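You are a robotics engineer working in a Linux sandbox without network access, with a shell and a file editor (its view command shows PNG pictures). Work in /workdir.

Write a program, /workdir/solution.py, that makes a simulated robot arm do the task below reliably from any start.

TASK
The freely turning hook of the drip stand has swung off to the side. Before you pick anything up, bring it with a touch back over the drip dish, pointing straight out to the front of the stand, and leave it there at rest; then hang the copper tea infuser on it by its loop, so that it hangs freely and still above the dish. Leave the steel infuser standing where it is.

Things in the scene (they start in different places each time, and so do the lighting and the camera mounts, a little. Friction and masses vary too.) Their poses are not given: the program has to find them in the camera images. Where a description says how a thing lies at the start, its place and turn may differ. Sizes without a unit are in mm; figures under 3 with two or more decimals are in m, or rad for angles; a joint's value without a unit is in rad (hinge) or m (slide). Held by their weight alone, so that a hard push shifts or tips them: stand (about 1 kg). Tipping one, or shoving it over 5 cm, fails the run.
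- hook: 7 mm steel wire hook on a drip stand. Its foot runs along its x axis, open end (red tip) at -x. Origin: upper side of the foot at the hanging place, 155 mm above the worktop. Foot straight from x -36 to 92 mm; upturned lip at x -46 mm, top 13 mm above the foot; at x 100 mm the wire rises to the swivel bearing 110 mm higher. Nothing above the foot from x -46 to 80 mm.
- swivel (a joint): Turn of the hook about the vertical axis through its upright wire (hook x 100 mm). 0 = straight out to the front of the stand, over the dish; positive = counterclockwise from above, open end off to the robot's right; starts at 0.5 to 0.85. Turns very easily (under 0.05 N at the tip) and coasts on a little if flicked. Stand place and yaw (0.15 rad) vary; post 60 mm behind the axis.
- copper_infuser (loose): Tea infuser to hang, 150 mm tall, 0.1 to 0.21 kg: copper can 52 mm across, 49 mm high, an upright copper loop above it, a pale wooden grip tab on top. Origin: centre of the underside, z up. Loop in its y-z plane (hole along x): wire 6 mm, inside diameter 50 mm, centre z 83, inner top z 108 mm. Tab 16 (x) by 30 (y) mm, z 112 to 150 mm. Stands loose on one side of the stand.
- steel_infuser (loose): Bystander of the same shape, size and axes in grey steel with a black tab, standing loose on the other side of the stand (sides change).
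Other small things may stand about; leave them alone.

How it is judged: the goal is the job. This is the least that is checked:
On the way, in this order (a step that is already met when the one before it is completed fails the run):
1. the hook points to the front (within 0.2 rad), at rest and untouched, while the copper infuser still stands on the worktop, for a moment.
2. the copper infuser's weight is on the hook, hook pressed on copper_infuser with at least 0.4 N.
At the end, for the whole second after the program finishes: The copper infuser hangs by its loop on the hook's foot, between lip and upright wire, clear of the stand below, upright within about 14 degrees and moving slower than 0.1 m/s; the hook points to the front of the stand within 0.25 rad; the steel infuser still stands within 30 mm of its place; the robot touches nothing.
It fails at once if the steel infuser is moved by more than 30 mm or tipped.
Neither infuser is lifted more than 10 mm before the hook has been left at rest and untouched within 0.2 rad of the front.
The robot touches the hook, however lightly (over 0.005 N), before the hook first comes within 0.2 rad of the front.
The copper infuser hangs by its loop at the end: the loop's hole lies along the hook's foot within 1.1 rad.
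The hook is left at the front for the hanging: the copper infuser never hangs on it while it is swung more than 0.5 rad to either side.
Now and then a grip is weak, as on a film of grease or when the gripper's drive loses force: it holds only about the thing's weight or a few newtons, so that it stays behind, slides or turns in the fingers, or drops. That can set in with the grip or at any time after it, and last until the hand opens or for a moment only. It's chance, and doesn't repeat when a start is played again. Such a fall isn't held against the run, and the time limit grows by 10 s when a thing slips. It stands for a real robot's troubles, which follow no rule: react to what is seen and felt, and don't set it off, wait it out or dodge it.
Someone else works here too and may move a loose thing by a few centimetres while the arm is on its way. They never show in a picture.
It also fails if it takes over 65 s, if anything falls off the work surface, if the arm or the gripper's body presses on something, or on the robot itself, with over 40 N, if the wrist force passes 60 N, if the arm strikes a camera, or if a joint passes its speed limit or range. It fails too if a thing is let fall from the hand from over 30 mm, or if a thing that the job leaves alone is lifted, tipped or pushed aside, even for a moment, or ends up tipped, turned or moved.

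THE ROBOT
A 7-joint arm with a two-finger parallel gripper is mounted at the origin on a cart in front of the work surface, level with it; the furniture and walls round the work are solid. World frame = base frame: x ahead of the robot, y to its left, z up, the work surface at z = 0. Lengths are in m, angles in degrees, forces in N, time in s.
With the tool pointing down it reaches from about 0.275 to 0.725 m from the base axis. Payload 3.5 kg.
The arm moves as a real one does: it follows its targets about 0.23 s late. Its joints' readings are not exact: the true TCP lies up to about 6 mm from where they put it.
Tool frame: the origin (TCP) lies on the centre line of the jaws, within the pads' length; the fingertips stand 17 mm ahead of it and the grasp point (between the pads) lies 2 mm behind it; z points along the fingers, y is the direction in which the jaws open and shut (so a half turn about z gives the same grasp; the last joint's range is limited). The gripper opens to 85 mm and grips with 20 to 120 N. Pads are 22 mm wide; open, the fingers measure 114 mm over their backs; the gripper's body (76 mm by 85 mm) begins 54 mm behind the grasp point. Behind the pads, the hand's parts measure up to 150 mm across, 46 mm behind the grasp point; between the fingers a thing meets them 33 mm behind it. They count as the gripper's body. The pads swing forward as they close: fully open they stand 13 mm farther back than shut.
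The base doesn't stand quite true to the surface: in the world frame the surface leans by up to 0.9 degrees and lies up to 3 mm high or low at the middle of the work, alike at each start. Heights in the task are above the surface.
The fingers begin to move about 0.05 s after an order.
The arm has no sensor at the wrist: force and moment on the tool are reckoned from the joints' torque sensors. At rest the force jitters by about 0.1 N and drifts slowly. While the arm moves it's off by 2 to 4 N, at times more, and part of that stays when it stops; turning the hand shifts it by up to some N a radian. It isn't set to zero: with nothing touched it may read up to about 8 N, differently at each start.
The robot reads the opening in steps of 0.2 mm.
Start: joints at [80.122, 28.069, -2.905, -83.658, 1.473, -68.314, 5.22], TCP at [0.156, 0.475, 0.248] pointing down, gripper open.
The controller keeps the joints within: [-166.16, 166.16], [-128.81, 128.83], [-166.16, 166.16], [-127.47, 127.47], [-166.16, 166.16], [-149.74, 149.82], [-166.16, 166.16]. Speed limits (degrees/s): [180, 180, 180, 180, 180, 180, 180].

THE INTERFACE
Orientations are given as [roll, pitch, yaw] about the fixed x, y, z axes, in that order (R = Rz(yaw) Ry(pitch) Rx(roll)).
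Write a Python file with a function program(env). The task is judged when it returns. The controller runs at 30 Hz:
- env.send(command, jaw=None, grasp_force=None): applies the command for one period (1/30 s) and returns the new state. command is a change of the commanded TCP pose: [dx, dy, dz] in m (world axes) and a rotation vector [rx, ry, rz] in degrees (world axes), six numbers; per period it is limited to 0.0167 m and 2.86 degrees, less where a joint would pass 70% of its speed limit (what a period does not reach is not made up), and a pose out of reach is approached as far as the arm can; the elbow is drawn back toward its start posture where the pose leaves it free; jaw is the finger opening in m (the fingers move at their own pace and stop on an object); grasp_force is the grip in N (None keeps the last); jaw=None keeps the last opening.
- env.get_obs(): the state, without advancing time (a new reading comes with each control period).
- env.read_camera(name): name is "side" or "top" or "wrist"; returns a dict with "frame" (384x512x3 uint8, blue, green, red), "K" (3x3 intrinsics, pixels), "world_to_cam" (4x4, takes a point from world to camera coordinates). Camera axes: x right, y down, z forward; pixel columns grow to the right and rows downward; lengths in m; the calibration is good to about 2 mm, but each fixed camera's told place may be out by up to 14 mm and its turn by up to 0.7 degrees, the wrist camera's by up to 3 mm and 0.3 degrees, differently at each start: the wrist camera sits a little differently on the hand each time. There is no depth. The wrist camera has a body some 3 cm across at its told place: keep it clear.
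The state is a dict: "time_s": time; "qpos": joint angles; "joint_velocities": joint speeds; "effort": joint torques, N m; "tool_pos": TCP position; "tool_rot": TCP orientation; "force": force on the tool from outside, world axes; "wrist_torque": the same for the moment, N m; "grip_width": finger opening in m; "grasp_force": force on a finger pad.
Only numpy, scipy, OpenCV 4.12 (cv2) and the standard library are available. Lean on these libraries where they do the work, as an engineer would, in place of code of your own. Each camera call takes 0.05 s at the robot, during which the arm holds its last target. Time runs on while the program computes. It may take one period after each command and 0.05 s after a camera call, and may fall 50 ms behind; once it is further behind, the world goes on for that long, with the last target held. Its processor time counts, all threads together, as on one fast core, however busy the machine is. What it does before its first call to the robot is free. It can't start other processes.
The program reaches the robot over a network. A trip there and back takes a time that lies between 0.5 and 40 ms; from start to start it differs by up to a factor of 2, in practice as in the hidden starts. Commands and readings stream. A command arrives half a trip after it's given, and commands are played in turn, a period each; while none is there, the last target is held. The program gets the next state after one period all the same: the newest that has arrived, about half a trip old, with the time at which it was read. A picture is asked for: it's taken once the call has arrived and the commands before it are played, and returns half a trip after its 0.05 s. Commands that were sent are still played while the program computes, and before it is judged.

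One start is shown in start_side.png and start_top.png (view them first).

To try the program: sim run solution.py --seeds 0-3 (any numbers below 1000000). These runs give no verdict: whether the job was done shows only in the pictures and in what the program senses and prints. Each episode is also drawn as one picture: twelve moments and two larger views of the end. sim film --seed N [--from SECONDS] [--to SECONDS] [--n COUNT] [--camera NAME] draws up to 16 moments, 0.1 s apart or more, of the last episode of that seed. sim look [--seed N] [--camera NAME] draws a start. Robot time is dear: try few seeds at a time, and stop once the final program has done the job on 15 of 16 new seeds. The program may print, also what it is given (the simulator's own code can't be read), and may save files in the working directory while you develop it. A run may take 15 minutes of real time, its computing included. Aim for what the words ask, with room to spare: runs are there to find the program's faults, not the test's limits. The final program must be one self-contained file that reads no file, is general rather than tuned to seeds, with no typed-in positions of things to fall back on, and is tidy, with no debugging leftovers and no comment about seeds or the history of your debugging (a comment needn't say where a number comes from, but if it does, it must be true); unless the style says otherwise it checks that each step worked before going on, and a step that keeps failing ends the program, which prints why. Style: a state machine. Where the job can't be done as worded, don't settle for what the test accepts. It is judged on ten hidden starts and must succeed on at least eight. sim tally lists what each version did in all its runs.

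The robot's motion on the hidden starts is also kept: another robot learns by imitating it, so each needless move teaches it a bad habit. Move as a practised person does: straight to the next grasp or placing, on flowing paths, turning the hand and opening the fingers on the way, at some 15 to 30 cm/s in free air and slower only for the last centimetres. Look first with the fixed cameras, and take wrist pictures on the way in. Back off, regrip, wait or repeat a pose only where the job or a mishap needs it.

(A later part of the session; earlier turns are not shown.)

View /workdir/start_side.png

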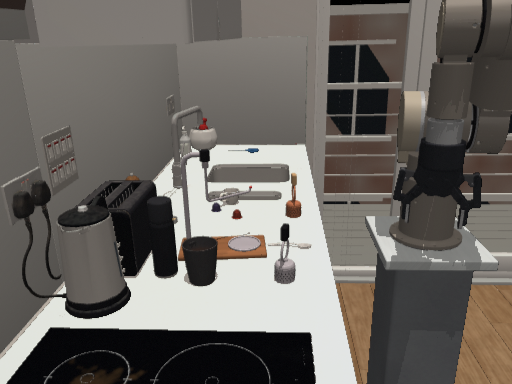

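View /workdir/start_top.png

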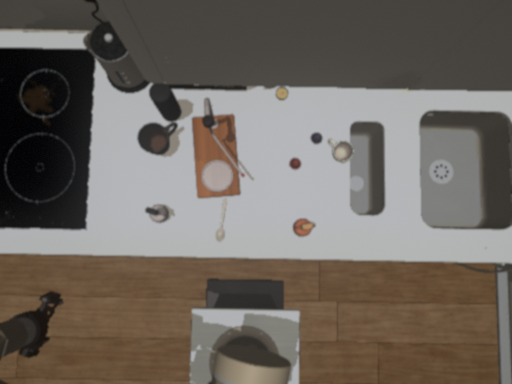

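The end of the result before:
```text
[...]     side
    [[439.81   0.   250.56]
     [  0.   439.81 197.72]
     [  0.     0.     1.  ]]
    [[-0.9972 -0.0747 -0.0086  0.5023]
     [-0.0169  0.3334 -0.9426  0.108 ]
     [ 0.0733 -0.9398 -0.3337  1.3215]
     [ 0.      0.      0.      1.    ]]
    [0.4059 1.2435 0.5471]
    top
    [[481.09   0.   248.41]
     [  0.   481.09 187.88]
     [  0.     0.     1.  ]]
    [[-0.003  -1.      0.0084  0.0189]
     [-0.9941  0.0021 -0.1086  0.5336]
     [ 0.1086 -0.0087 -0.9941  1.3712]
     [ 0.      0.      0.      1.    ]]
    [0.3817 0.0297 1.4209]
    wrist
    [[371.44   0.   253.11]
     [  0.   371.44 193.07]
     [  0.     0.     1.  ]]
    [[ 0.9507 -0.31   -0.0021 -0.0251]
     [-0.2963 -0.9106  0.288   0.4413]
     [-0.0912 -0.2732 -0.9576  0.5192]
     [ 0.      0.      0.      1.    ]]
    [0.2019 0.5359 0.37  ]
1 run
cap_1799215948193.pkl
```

```bash
cd /workdir; python3 -c "
import cv2,numpy as np
I=[cv2.imread(f'pics/look_{i}.png') for i in range(1,14)]
print([i.shape for i in I])
cv2.imwrite('/tmp/a.png',np.vstack([np.hstack(I[0:6:2]),np.hstack(I[1:6:2]),np.hstack(I[6:12:2]),np.hstack(I[7:12:2])]))
"
```

View /tmp/a.png

View /workdir/pics/look_13.png

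```text
[(384, 512, 3), (384, 512, 3), (384, 512, 3), (384, 512, 3), (384, 512, 3), (384, 512, 3), (384, 512, 3), (384, 512, 3), (384, 512, 3), (384, 512, 3), (384, 512, 3), (384, 512, 3), (384, 512, 3)]
```

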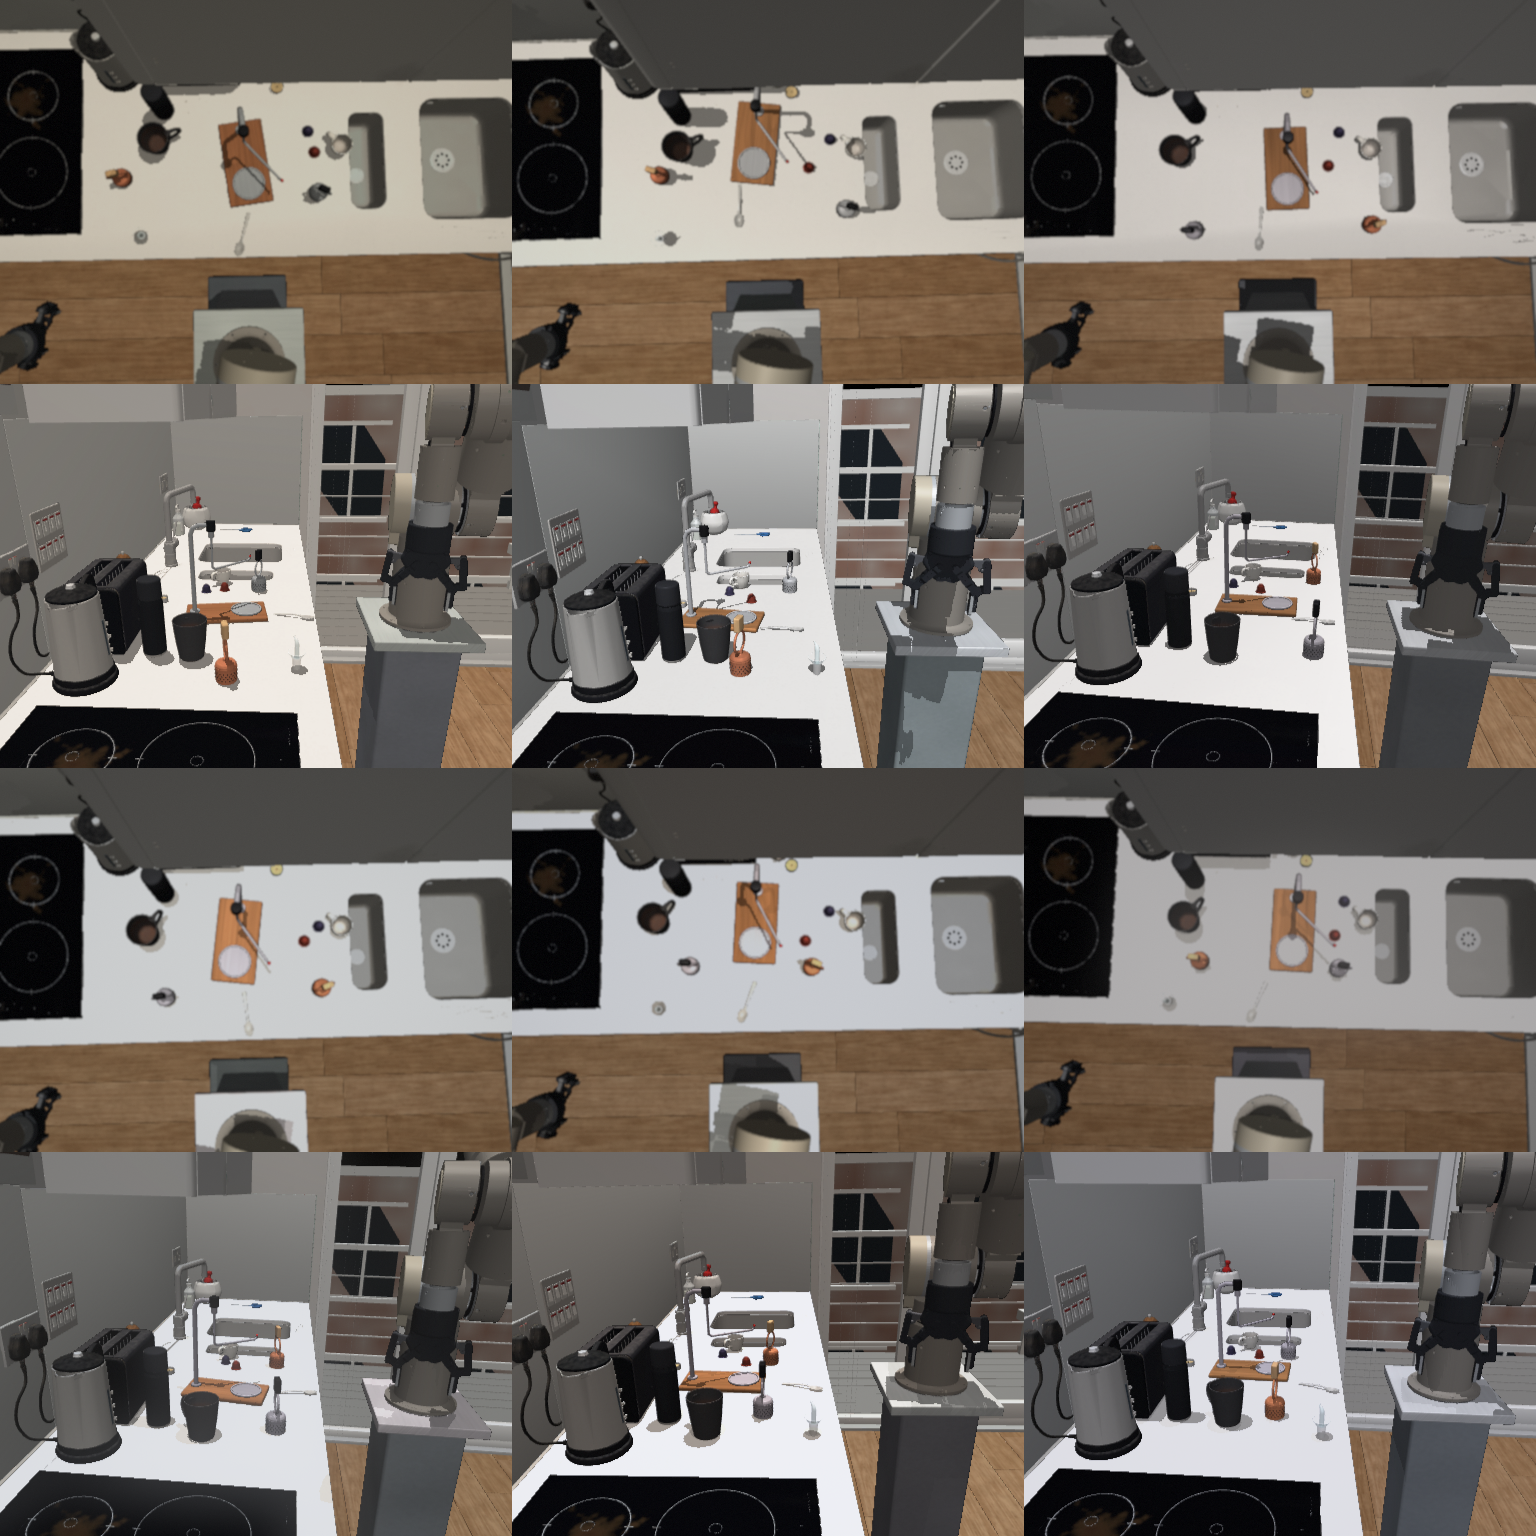

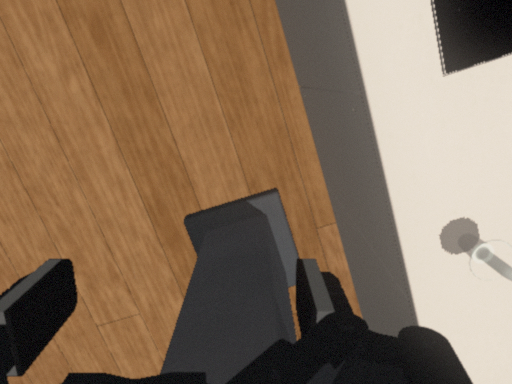

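```bash
cd /workdir; cat > /tmp/c.py <<'E'
import cv2,numpy as np
for i in list(range(1,13,2)):
    im=cv2.imread(f'pics/look_{i}.png'); h=cv2.cvtColor(im,cv2.COLOR_BGR2HSV)
    m=((h[...,1]>90)&(h[...,0]<25)&(h[...,2]>60)).astype(np.uint8)
    n,l,s,c=cv2.connectedComponentsWithStats(m)
    print(i)
    for k in range(1,n):
        if s[k,4]>15: print('  ',s[k],np.median(h[l==k],axis=0))
E
python3 /tmp/c.py
cat > survey.py <<'E'
import numpy as np, pickle, time, cv2
from scipy.spatial.transform import Rotation as Ro
def plane(c,uv,z):
    T=np.linalg.inv(c['world_to_cam']); d=T[:3,:3]@np.linalg.inv(c['K'])@np.r_[uv,1]
    return T[:3,3]+d*(z-T[2,3])/d[2]
def program(env):
    o=env.get_obs(); log=[]; pics=[]
    def pic(n,tag):
        c=env.read_camera(n); c.update(name=n,tag=tag,obs=env.get_obs()); pics.append(c); return c
    top=pic('top','start'); pic('side','start')
    h=cv2.cvtColor(top['frame'],cv2.COLOR_BGR2HSV)
    m=((h[...,1]>90)&(h[...,0]<25)&(h[...,2]>60)).astype(np.uint8)
    n,l,s,c=cv2.connectedComponentsWithStats(m)
    B=[plane(top,c[k],.015) for k in range(1,n) if 1500<s[k,4]<4000][0]
    C=max([(s[k,4],k) for k in range(1,n) if 100<s[k,4]<600 and plane(top,c[k],0)[0]>.27])[1]
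    C=plane(top,c[C],.06); print(B,C)
    st=dict(p=o['tool_pos'].copy(),R=Ro.from_euler('xyz',o['tool_rot'],degrees=True))
    def go(p,yaw,jaw=None,every=0,tag=''):
        p=np.array(p);p0=st['p'].copy();R0=st['R'];rv=(Ro.from_euler('xyz',[180,0,yaw],degrees=True)*R0.inv()).as_rotvec(degrees=True)
        N=int(max(np.linalg.norm(p-p0)/.2,np.linalg.norm(rv)/45,.5)*30);sp=0
        for i in range(1,N+1):
            u=i/N;s=u*u*(3-2*u)
            o=env.send(np.r_[(p-p0)*(s-sp),rv*(s-sp)],jaw=jaw);sp=s
            log.append((p0+(p-p0)*s,o))
            if every and i%every==0: pic('wrist',tag+'_mv')
        st['p']=p;st['R']=Ro.from_rotvec(rv,degrees=True)*R0
        for i in range(18): log.append((p,env.send(np.zeros(6))))
        pic('wrist',tag)
    go([B[0]-.06,B[1]+.0,.26],90,0.0,12,'s1')
    go([B[0]-.06,B[1]-.08,.26],90,0.0,0,'s2')
    go([B[0]-.06,B[1]-.12,.21],90,0.0,0,'s3'); pic('side','s3');pic('top','s3')
    go([C[0],C[1],.24],90,0.05,8,'c1')
    go([C[0],C[1],.19],90,0.05,0,'c2');pic('side','c2')
    pickle.dump((log,pics),open('d/sv_%d.pkl'%int(time.time()*1000),'wb'))
E
sim run survey.py --seeds 0-2; ls d
```

```text
1
   [272  83  10   9  79] [ 19. 108. 158.]
   [244 120  23  42 526] [ 12. 153. 129.]
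   [ 219  123   54   84 1819] [ 12. 153. 127.]
   [150 137  14  13 138] [ 10. 102.  65.]
   [310 147   9  10  51] [  4. 175.  82.]
   [106 169  25  18 312] [ 10. 150. 107.]
   [473 253  26   6  95] [ 14. 125. 104.]
   [    0   254   507   130 49867] [ 15. 128. 114.]
3
   [274  87  11  10  86] [ 19.  102.  168.5]
   [ 219  102   45   83 1696] [ 13. 146. 145.]
   [245 104  23  39 525] [ 13. 146. 135.]
   [292 163  10   9  56] [  4.  171.   81.5]
   [134 167  22  17 242] [  9.  146.  134.5]
   [    0   255   512   129 49425] [ 15. 121. 122.]
   [475 254  28   6 124] [ 14. 124. 109.]
   [ 54 315   6   3  16] [ 15. 113.  83.]
5
   [278  89  10   7  61] [ 19.  98. 159.]
   [264 127  19  47 525] [ 13. 141. 131.]
   [ 240  128   45   82 1589] [ 13. 141. 125.]
   [155 149   9  11  46] [ 9. 95. 70.]
   [149 150   5   8  17] [ 9. 93. 70.]
   [300 161   9   9  64] [  4.  169.5  82. ]
   [339 216  22  17 247] [  9. 142. 131.]
   [    0   258   512   126 49302] [ 14. 120. 116.]
   [480 258  25   5  86] [ 14.  119.5 102. ]
   [ 54 314   6   3  16] [ 14. 109.  77.]
7
   [ 212  131   45   85 1692] [ 13. 142. 181.]
   [238 133  24  42 595] [ 13. 142. 175.]
   [140 158  15  16 137] [10. 94. 89.]
   [299 169  10   9  72] [  4.  169.5  97.5]
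   [313 211  20  17 233] [ 10. 141. 161.]
   [    0   267   511   117 44298] [ 15. 114. 117.]
   [480 266  21   5  76] [ 15.  114.  107.5]
9
   [277  93   7   9  47] [ 23.  93. 191.]
   [ 222  115   44   81 2142] [ 13. 150. 157.]
   [138 147  16  15 178] [ 9. 99. 87.]
   [289 168   9   9  65] [  4. 173.  95.]
   [291 191  19  16 220] [ 11. 137. 152.]
   [472 261  28   7 146] [ 14. 114. 107.]
   [    0   262   509   122 47313] [ 15. 112. 115.]
   [ 52 316   6   4  16] [ 14.  100.   81.5]
11
   [ 246  121   44   83 1775] [ 13. 123. 153.]
   [273 123  18  32 367] [ 13. 122. 148.]
   [307 163   8   8  43] [  3. 110.  99.]
   [168 184  16  17 166] [  9. 114. 129.]
   [    0   255   503   129 48885] [ 14. 114. 102.]
   [472 265  28   6 111] [ 14. 111.  97.]
seed 0: stopped at 6.97 s: the arm or the gripper's body pressed on something with over 40 N (arm wrist1 on wall_cabinet_c1) (6.97 s)
  peaks (forces smoothed over 0.04 s; joint_speed as a share of its limit): {'wrist_N': 3.91, 'joint_speed': 0.27}
  printed:
    [0.62227097 0.01561213 0.015     ] [ 0.68474292 -0.04335594  0.06      ]
seed 1: stopped at 7.05 s: the arm or the gripper's body pressed on something with over 40 N (arm wrist2 on wall_cabinet_c1) (7.05 s)
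  peaks (forces smoothed over 0.04 s; joint_speed as a share of its limit): {'wrist_N': 3.72, 'joint_speed': 0.29}
  printed:
    [0.5623837  0.03229366 0.015     ] [ 0.6296414  -0.01269987  0.06      ]
seed 2: stopped at 3.52 s: the arm or the gripper's body pressed on something with over 40 N (arm wrist2 on wall_cabinet_c1) (3.52 s)
  peaks (forces smoothed over 0.04 s; joint_speed as a share of its limit): {'wrist_N': 3.05, 'joint_speed': 0.26}
  printed:
    [0.65735425 0.03188265 0.015     ] [ 0.71956698 -0.0276345   0.06      ]
seed 0 drawn, picture: /workdir/pics/film_4_0.png
seed 1 drawn, picture: /workdir/pics/film_4_1.png
seed 2 drawn, picture: /workdir/pics/film_4_2.png
3 run
cap_1799215948193.pkl
```

View /workdir/pics/film_4_2.png

View /workdir/pics/film_4_0.png

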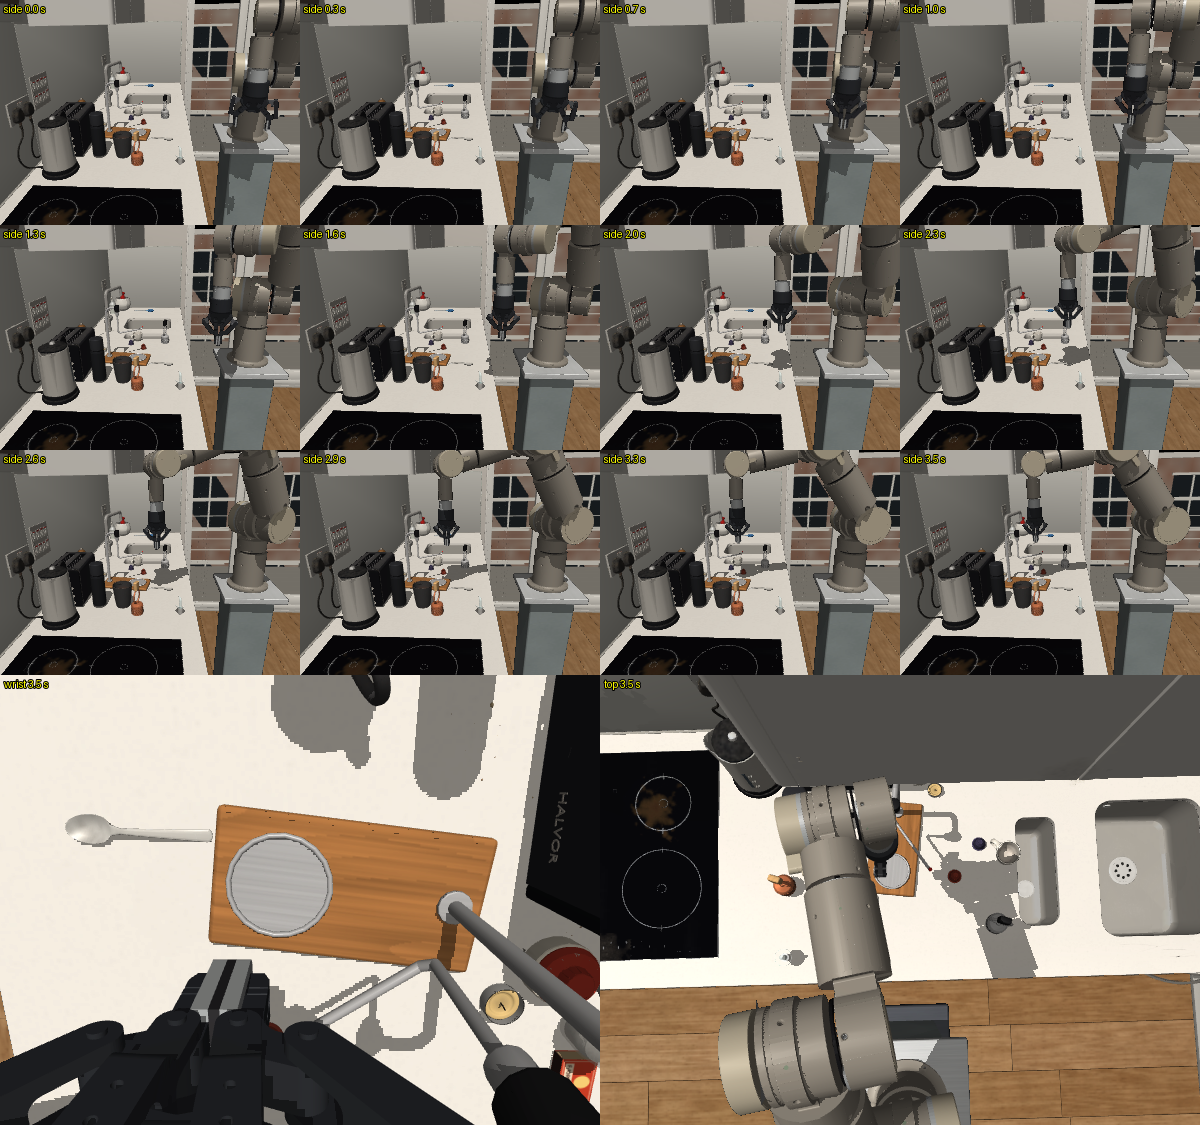

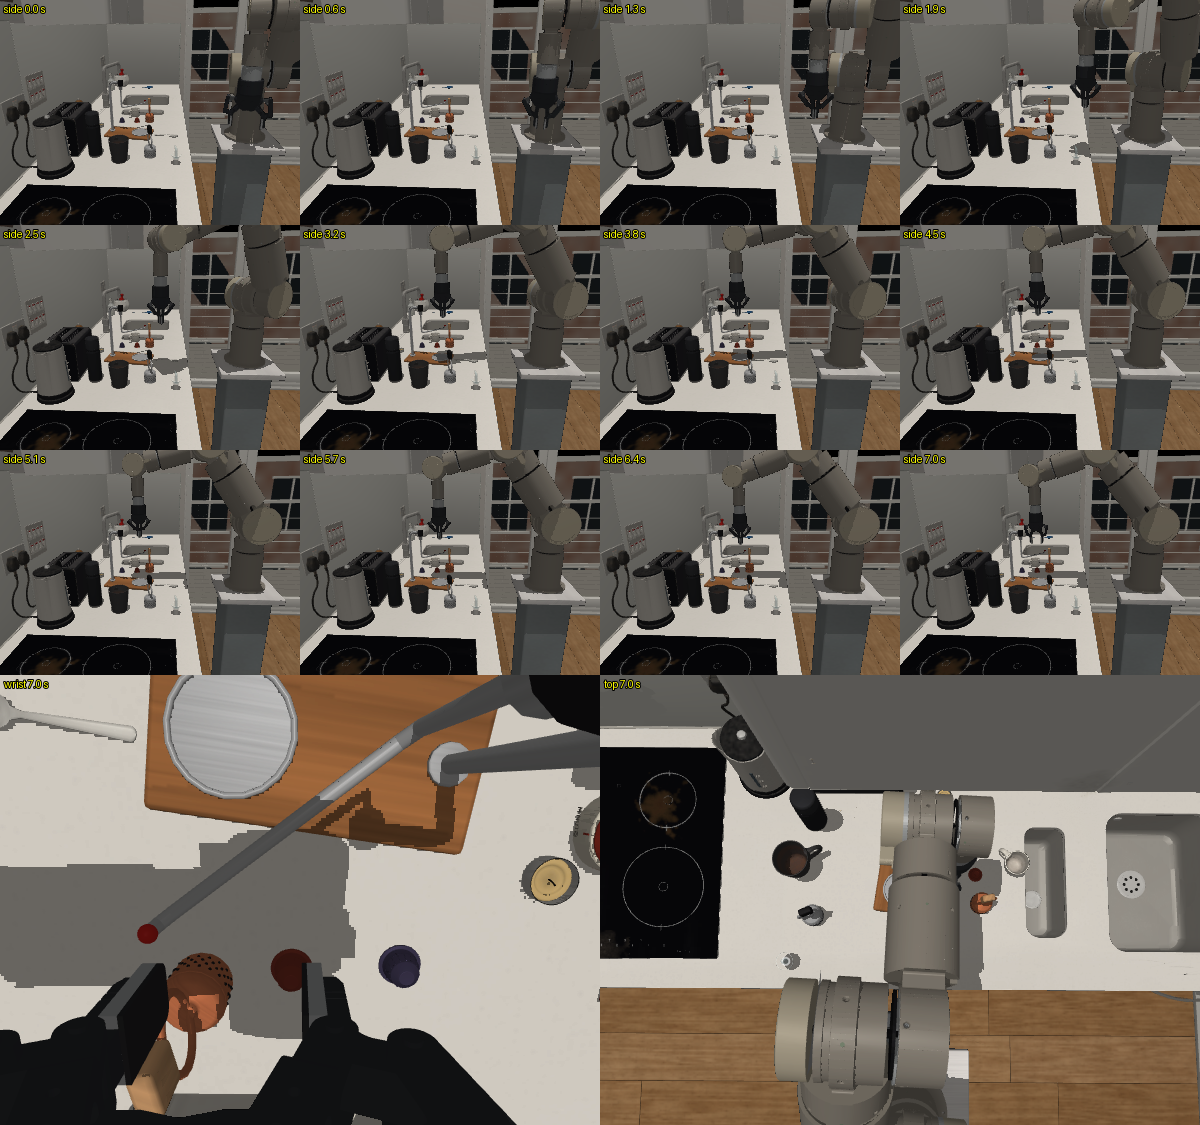

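```bash
cd /workdir; cat > survey.py <<'E'
import numpy as np, pickle, time, cv2
from scipy.spatial.transform import Rotation as Ro
def plane(c,uv,z):
    T=np.linalg.inv(c['world_to_cam']); d=T[:3,:3]@np.linalg.inv(c['K'])@np.r_[uv,1]
    return T[:3,3]+d*(z-T[2,3])/d[2]
def program(env):
    o=env.get_obs(); log=[]; pics=[]
    def pic(n,tag):
        c=env.read_camera(n); c.update(name=n,tag=tag,obs=env.get_obs()); pics.append(c); return c
    top=pic('top','start'); pic('side','start')
    h=cv2.cvtColor(top['frame'],cv2.COLOR_BGR2HSV)
    m=((h[...,1]>90)&(h[...,0]<17)&(h[...,0]>6)&(h[...,2]>95)).astype(np.uint8)
    m=cv2.morphologyEx(m,cv2.MORPH_CLOSE,np.ones((9,9),np.uint8))
    n,l,s,c=cv2.connectedComponentsWithStats(m)
    k=[k for k in range(1,n) if 1500<s[k,4]<4000 and plane(top,c[k],0)[0]>.3][0]
    B=plane(top,s[k,:2]+s[k,2:4]/2,.015)
    C=max([(s[k,4],k) for k in range(1,n) if 100<s[k,4]<600 and plane(top,c[k],0)[0]>.3])[1]
    C=plane(top,c[C],.06); print(B,C)
    st=dict(p=o['tool_pos'].copy(),R=Ro.from_euler('xyz',o['tool_rot'],degrees=True))
    def go(p,yaw,tilt,jaw=None,every=0,tag=''):
        p=np.array(p);p0=st['p'].copy();R0=st['R'];rv=(Ro.from_euler('xyz',[180,-tilt,yaw],degrees=True)*R0.inv()).as_rotvec(degrees=True)
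        N=int(max(np.linalg.norm(p-p0)/.2,np.linalg.norm(rv)/45,.5)*30);sp=0
        for i in range(1,N+1):
            u=i/N;s=u*u*(3-2*u)
            o=env.send(np.r_[(p-p0)*(s-sp),rv*(s-sp)],jaw=jaw);sp=s
            log.append((p0+(p-p0)*s,o))
            if every and i%every==0 and u>.45: pic('wrist',tag+'_mv')
        st['p']=p;st['R']=Ro.from_rotvec(rv,degrees=True)*R0
        for i in range(18): log.append((p,env.send(np.zeros(6))))
        pic('wrist',tag)
    go([B[0]-.13,B[1]+.0,.24],0,20,0.0,9,'s1')
    go([B[0]-.10,B[1]-.12,.22],0,20,0.0,0,'s2');pic('side','s2');pic('top','s2')
    go([C[0]-.02,C[1],.24],0,15,0.06,7,'c1')
    go([C[0]-.01,C[1],.19],0,15,0.06,0,'c2');pic('side','c2')
    pickle.dump((log,pics),open('d/sv_%d.pkl'%int(time.time()*1000),'wb'))
E
sim run survey.py --seeds 1-3; ls d
cat > /tmp/m.py <<'E'
import pickle,glob,cv2,numpy as np
for j,f in enumerate(sorted(glob.glob('d/sv_*'))):
    log,pics=pickle.load(open(f,'rb'))
    W=[p for p in pics if p['name']=='wrist']
    ims=[cv2.putText(p['frame'].copy(),p['tag'],(5,20),0,.7,(0,0,255),2) for p in W]
    while len(ims)%4: ims.append(ims[0]*0)
    cv2.imwrite(f'/tmp/sv{j}.png',np.vstack([np.hstack(ims[i:i+4]) for i in range(0,len(ims),4)]))
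E
python3 /tmp/m.py
```

```text
seed 1: ran (10.84 s)
  peaks (forces smoothed over 0.04 s; joint_speed as a share of its limit): {'wrist_N': 1.26, 'joint_speed': 0.39}
  printed:
    [0.56189146 0.01572939 0.015     ] [0.52636465 0.37434244 0.06      ]
seed 2: ran (10.74 s)
  peaks (forces smoothed over 0.04 s; joint_speed as a share of its limit): {'wrist_N': 1.35, 'joint_speed': 0.28}
  printed:
    [0.65783626 0.01811207 0.015     ] [0.56871208 0.30887992 0.06      ]
seed 3: ran (9.32 s)
  peaks (forces smoothed over 0.04 s; joint_speed as a share of its limit): {'wrist_N': 1.25, 'joint_speed': 0.35}; upsets: ['stand was moved 25 mm at 2.4 s']
  printed:
    [ 0.56875017 -0.04487656  0.015     ] [ 0.39979908 -0.28886468  0.06      ]
seed 1 drawn, picture: /workdir/pics/film_7_1.png
seed 2 drawn, picture: /workdir/pics/film_7_2.png
seed 3 drawn, picture: /workdir/pics/film_7_3.png
3 run
cap_1799215948193.pkl
sv_1799216281543.pkl
sv_1799216284038.pkl
sv_1799216290845.pkl
```

View /tmp/sv0.png

View /tmp/sv1.png

View /tmp/sv2.png

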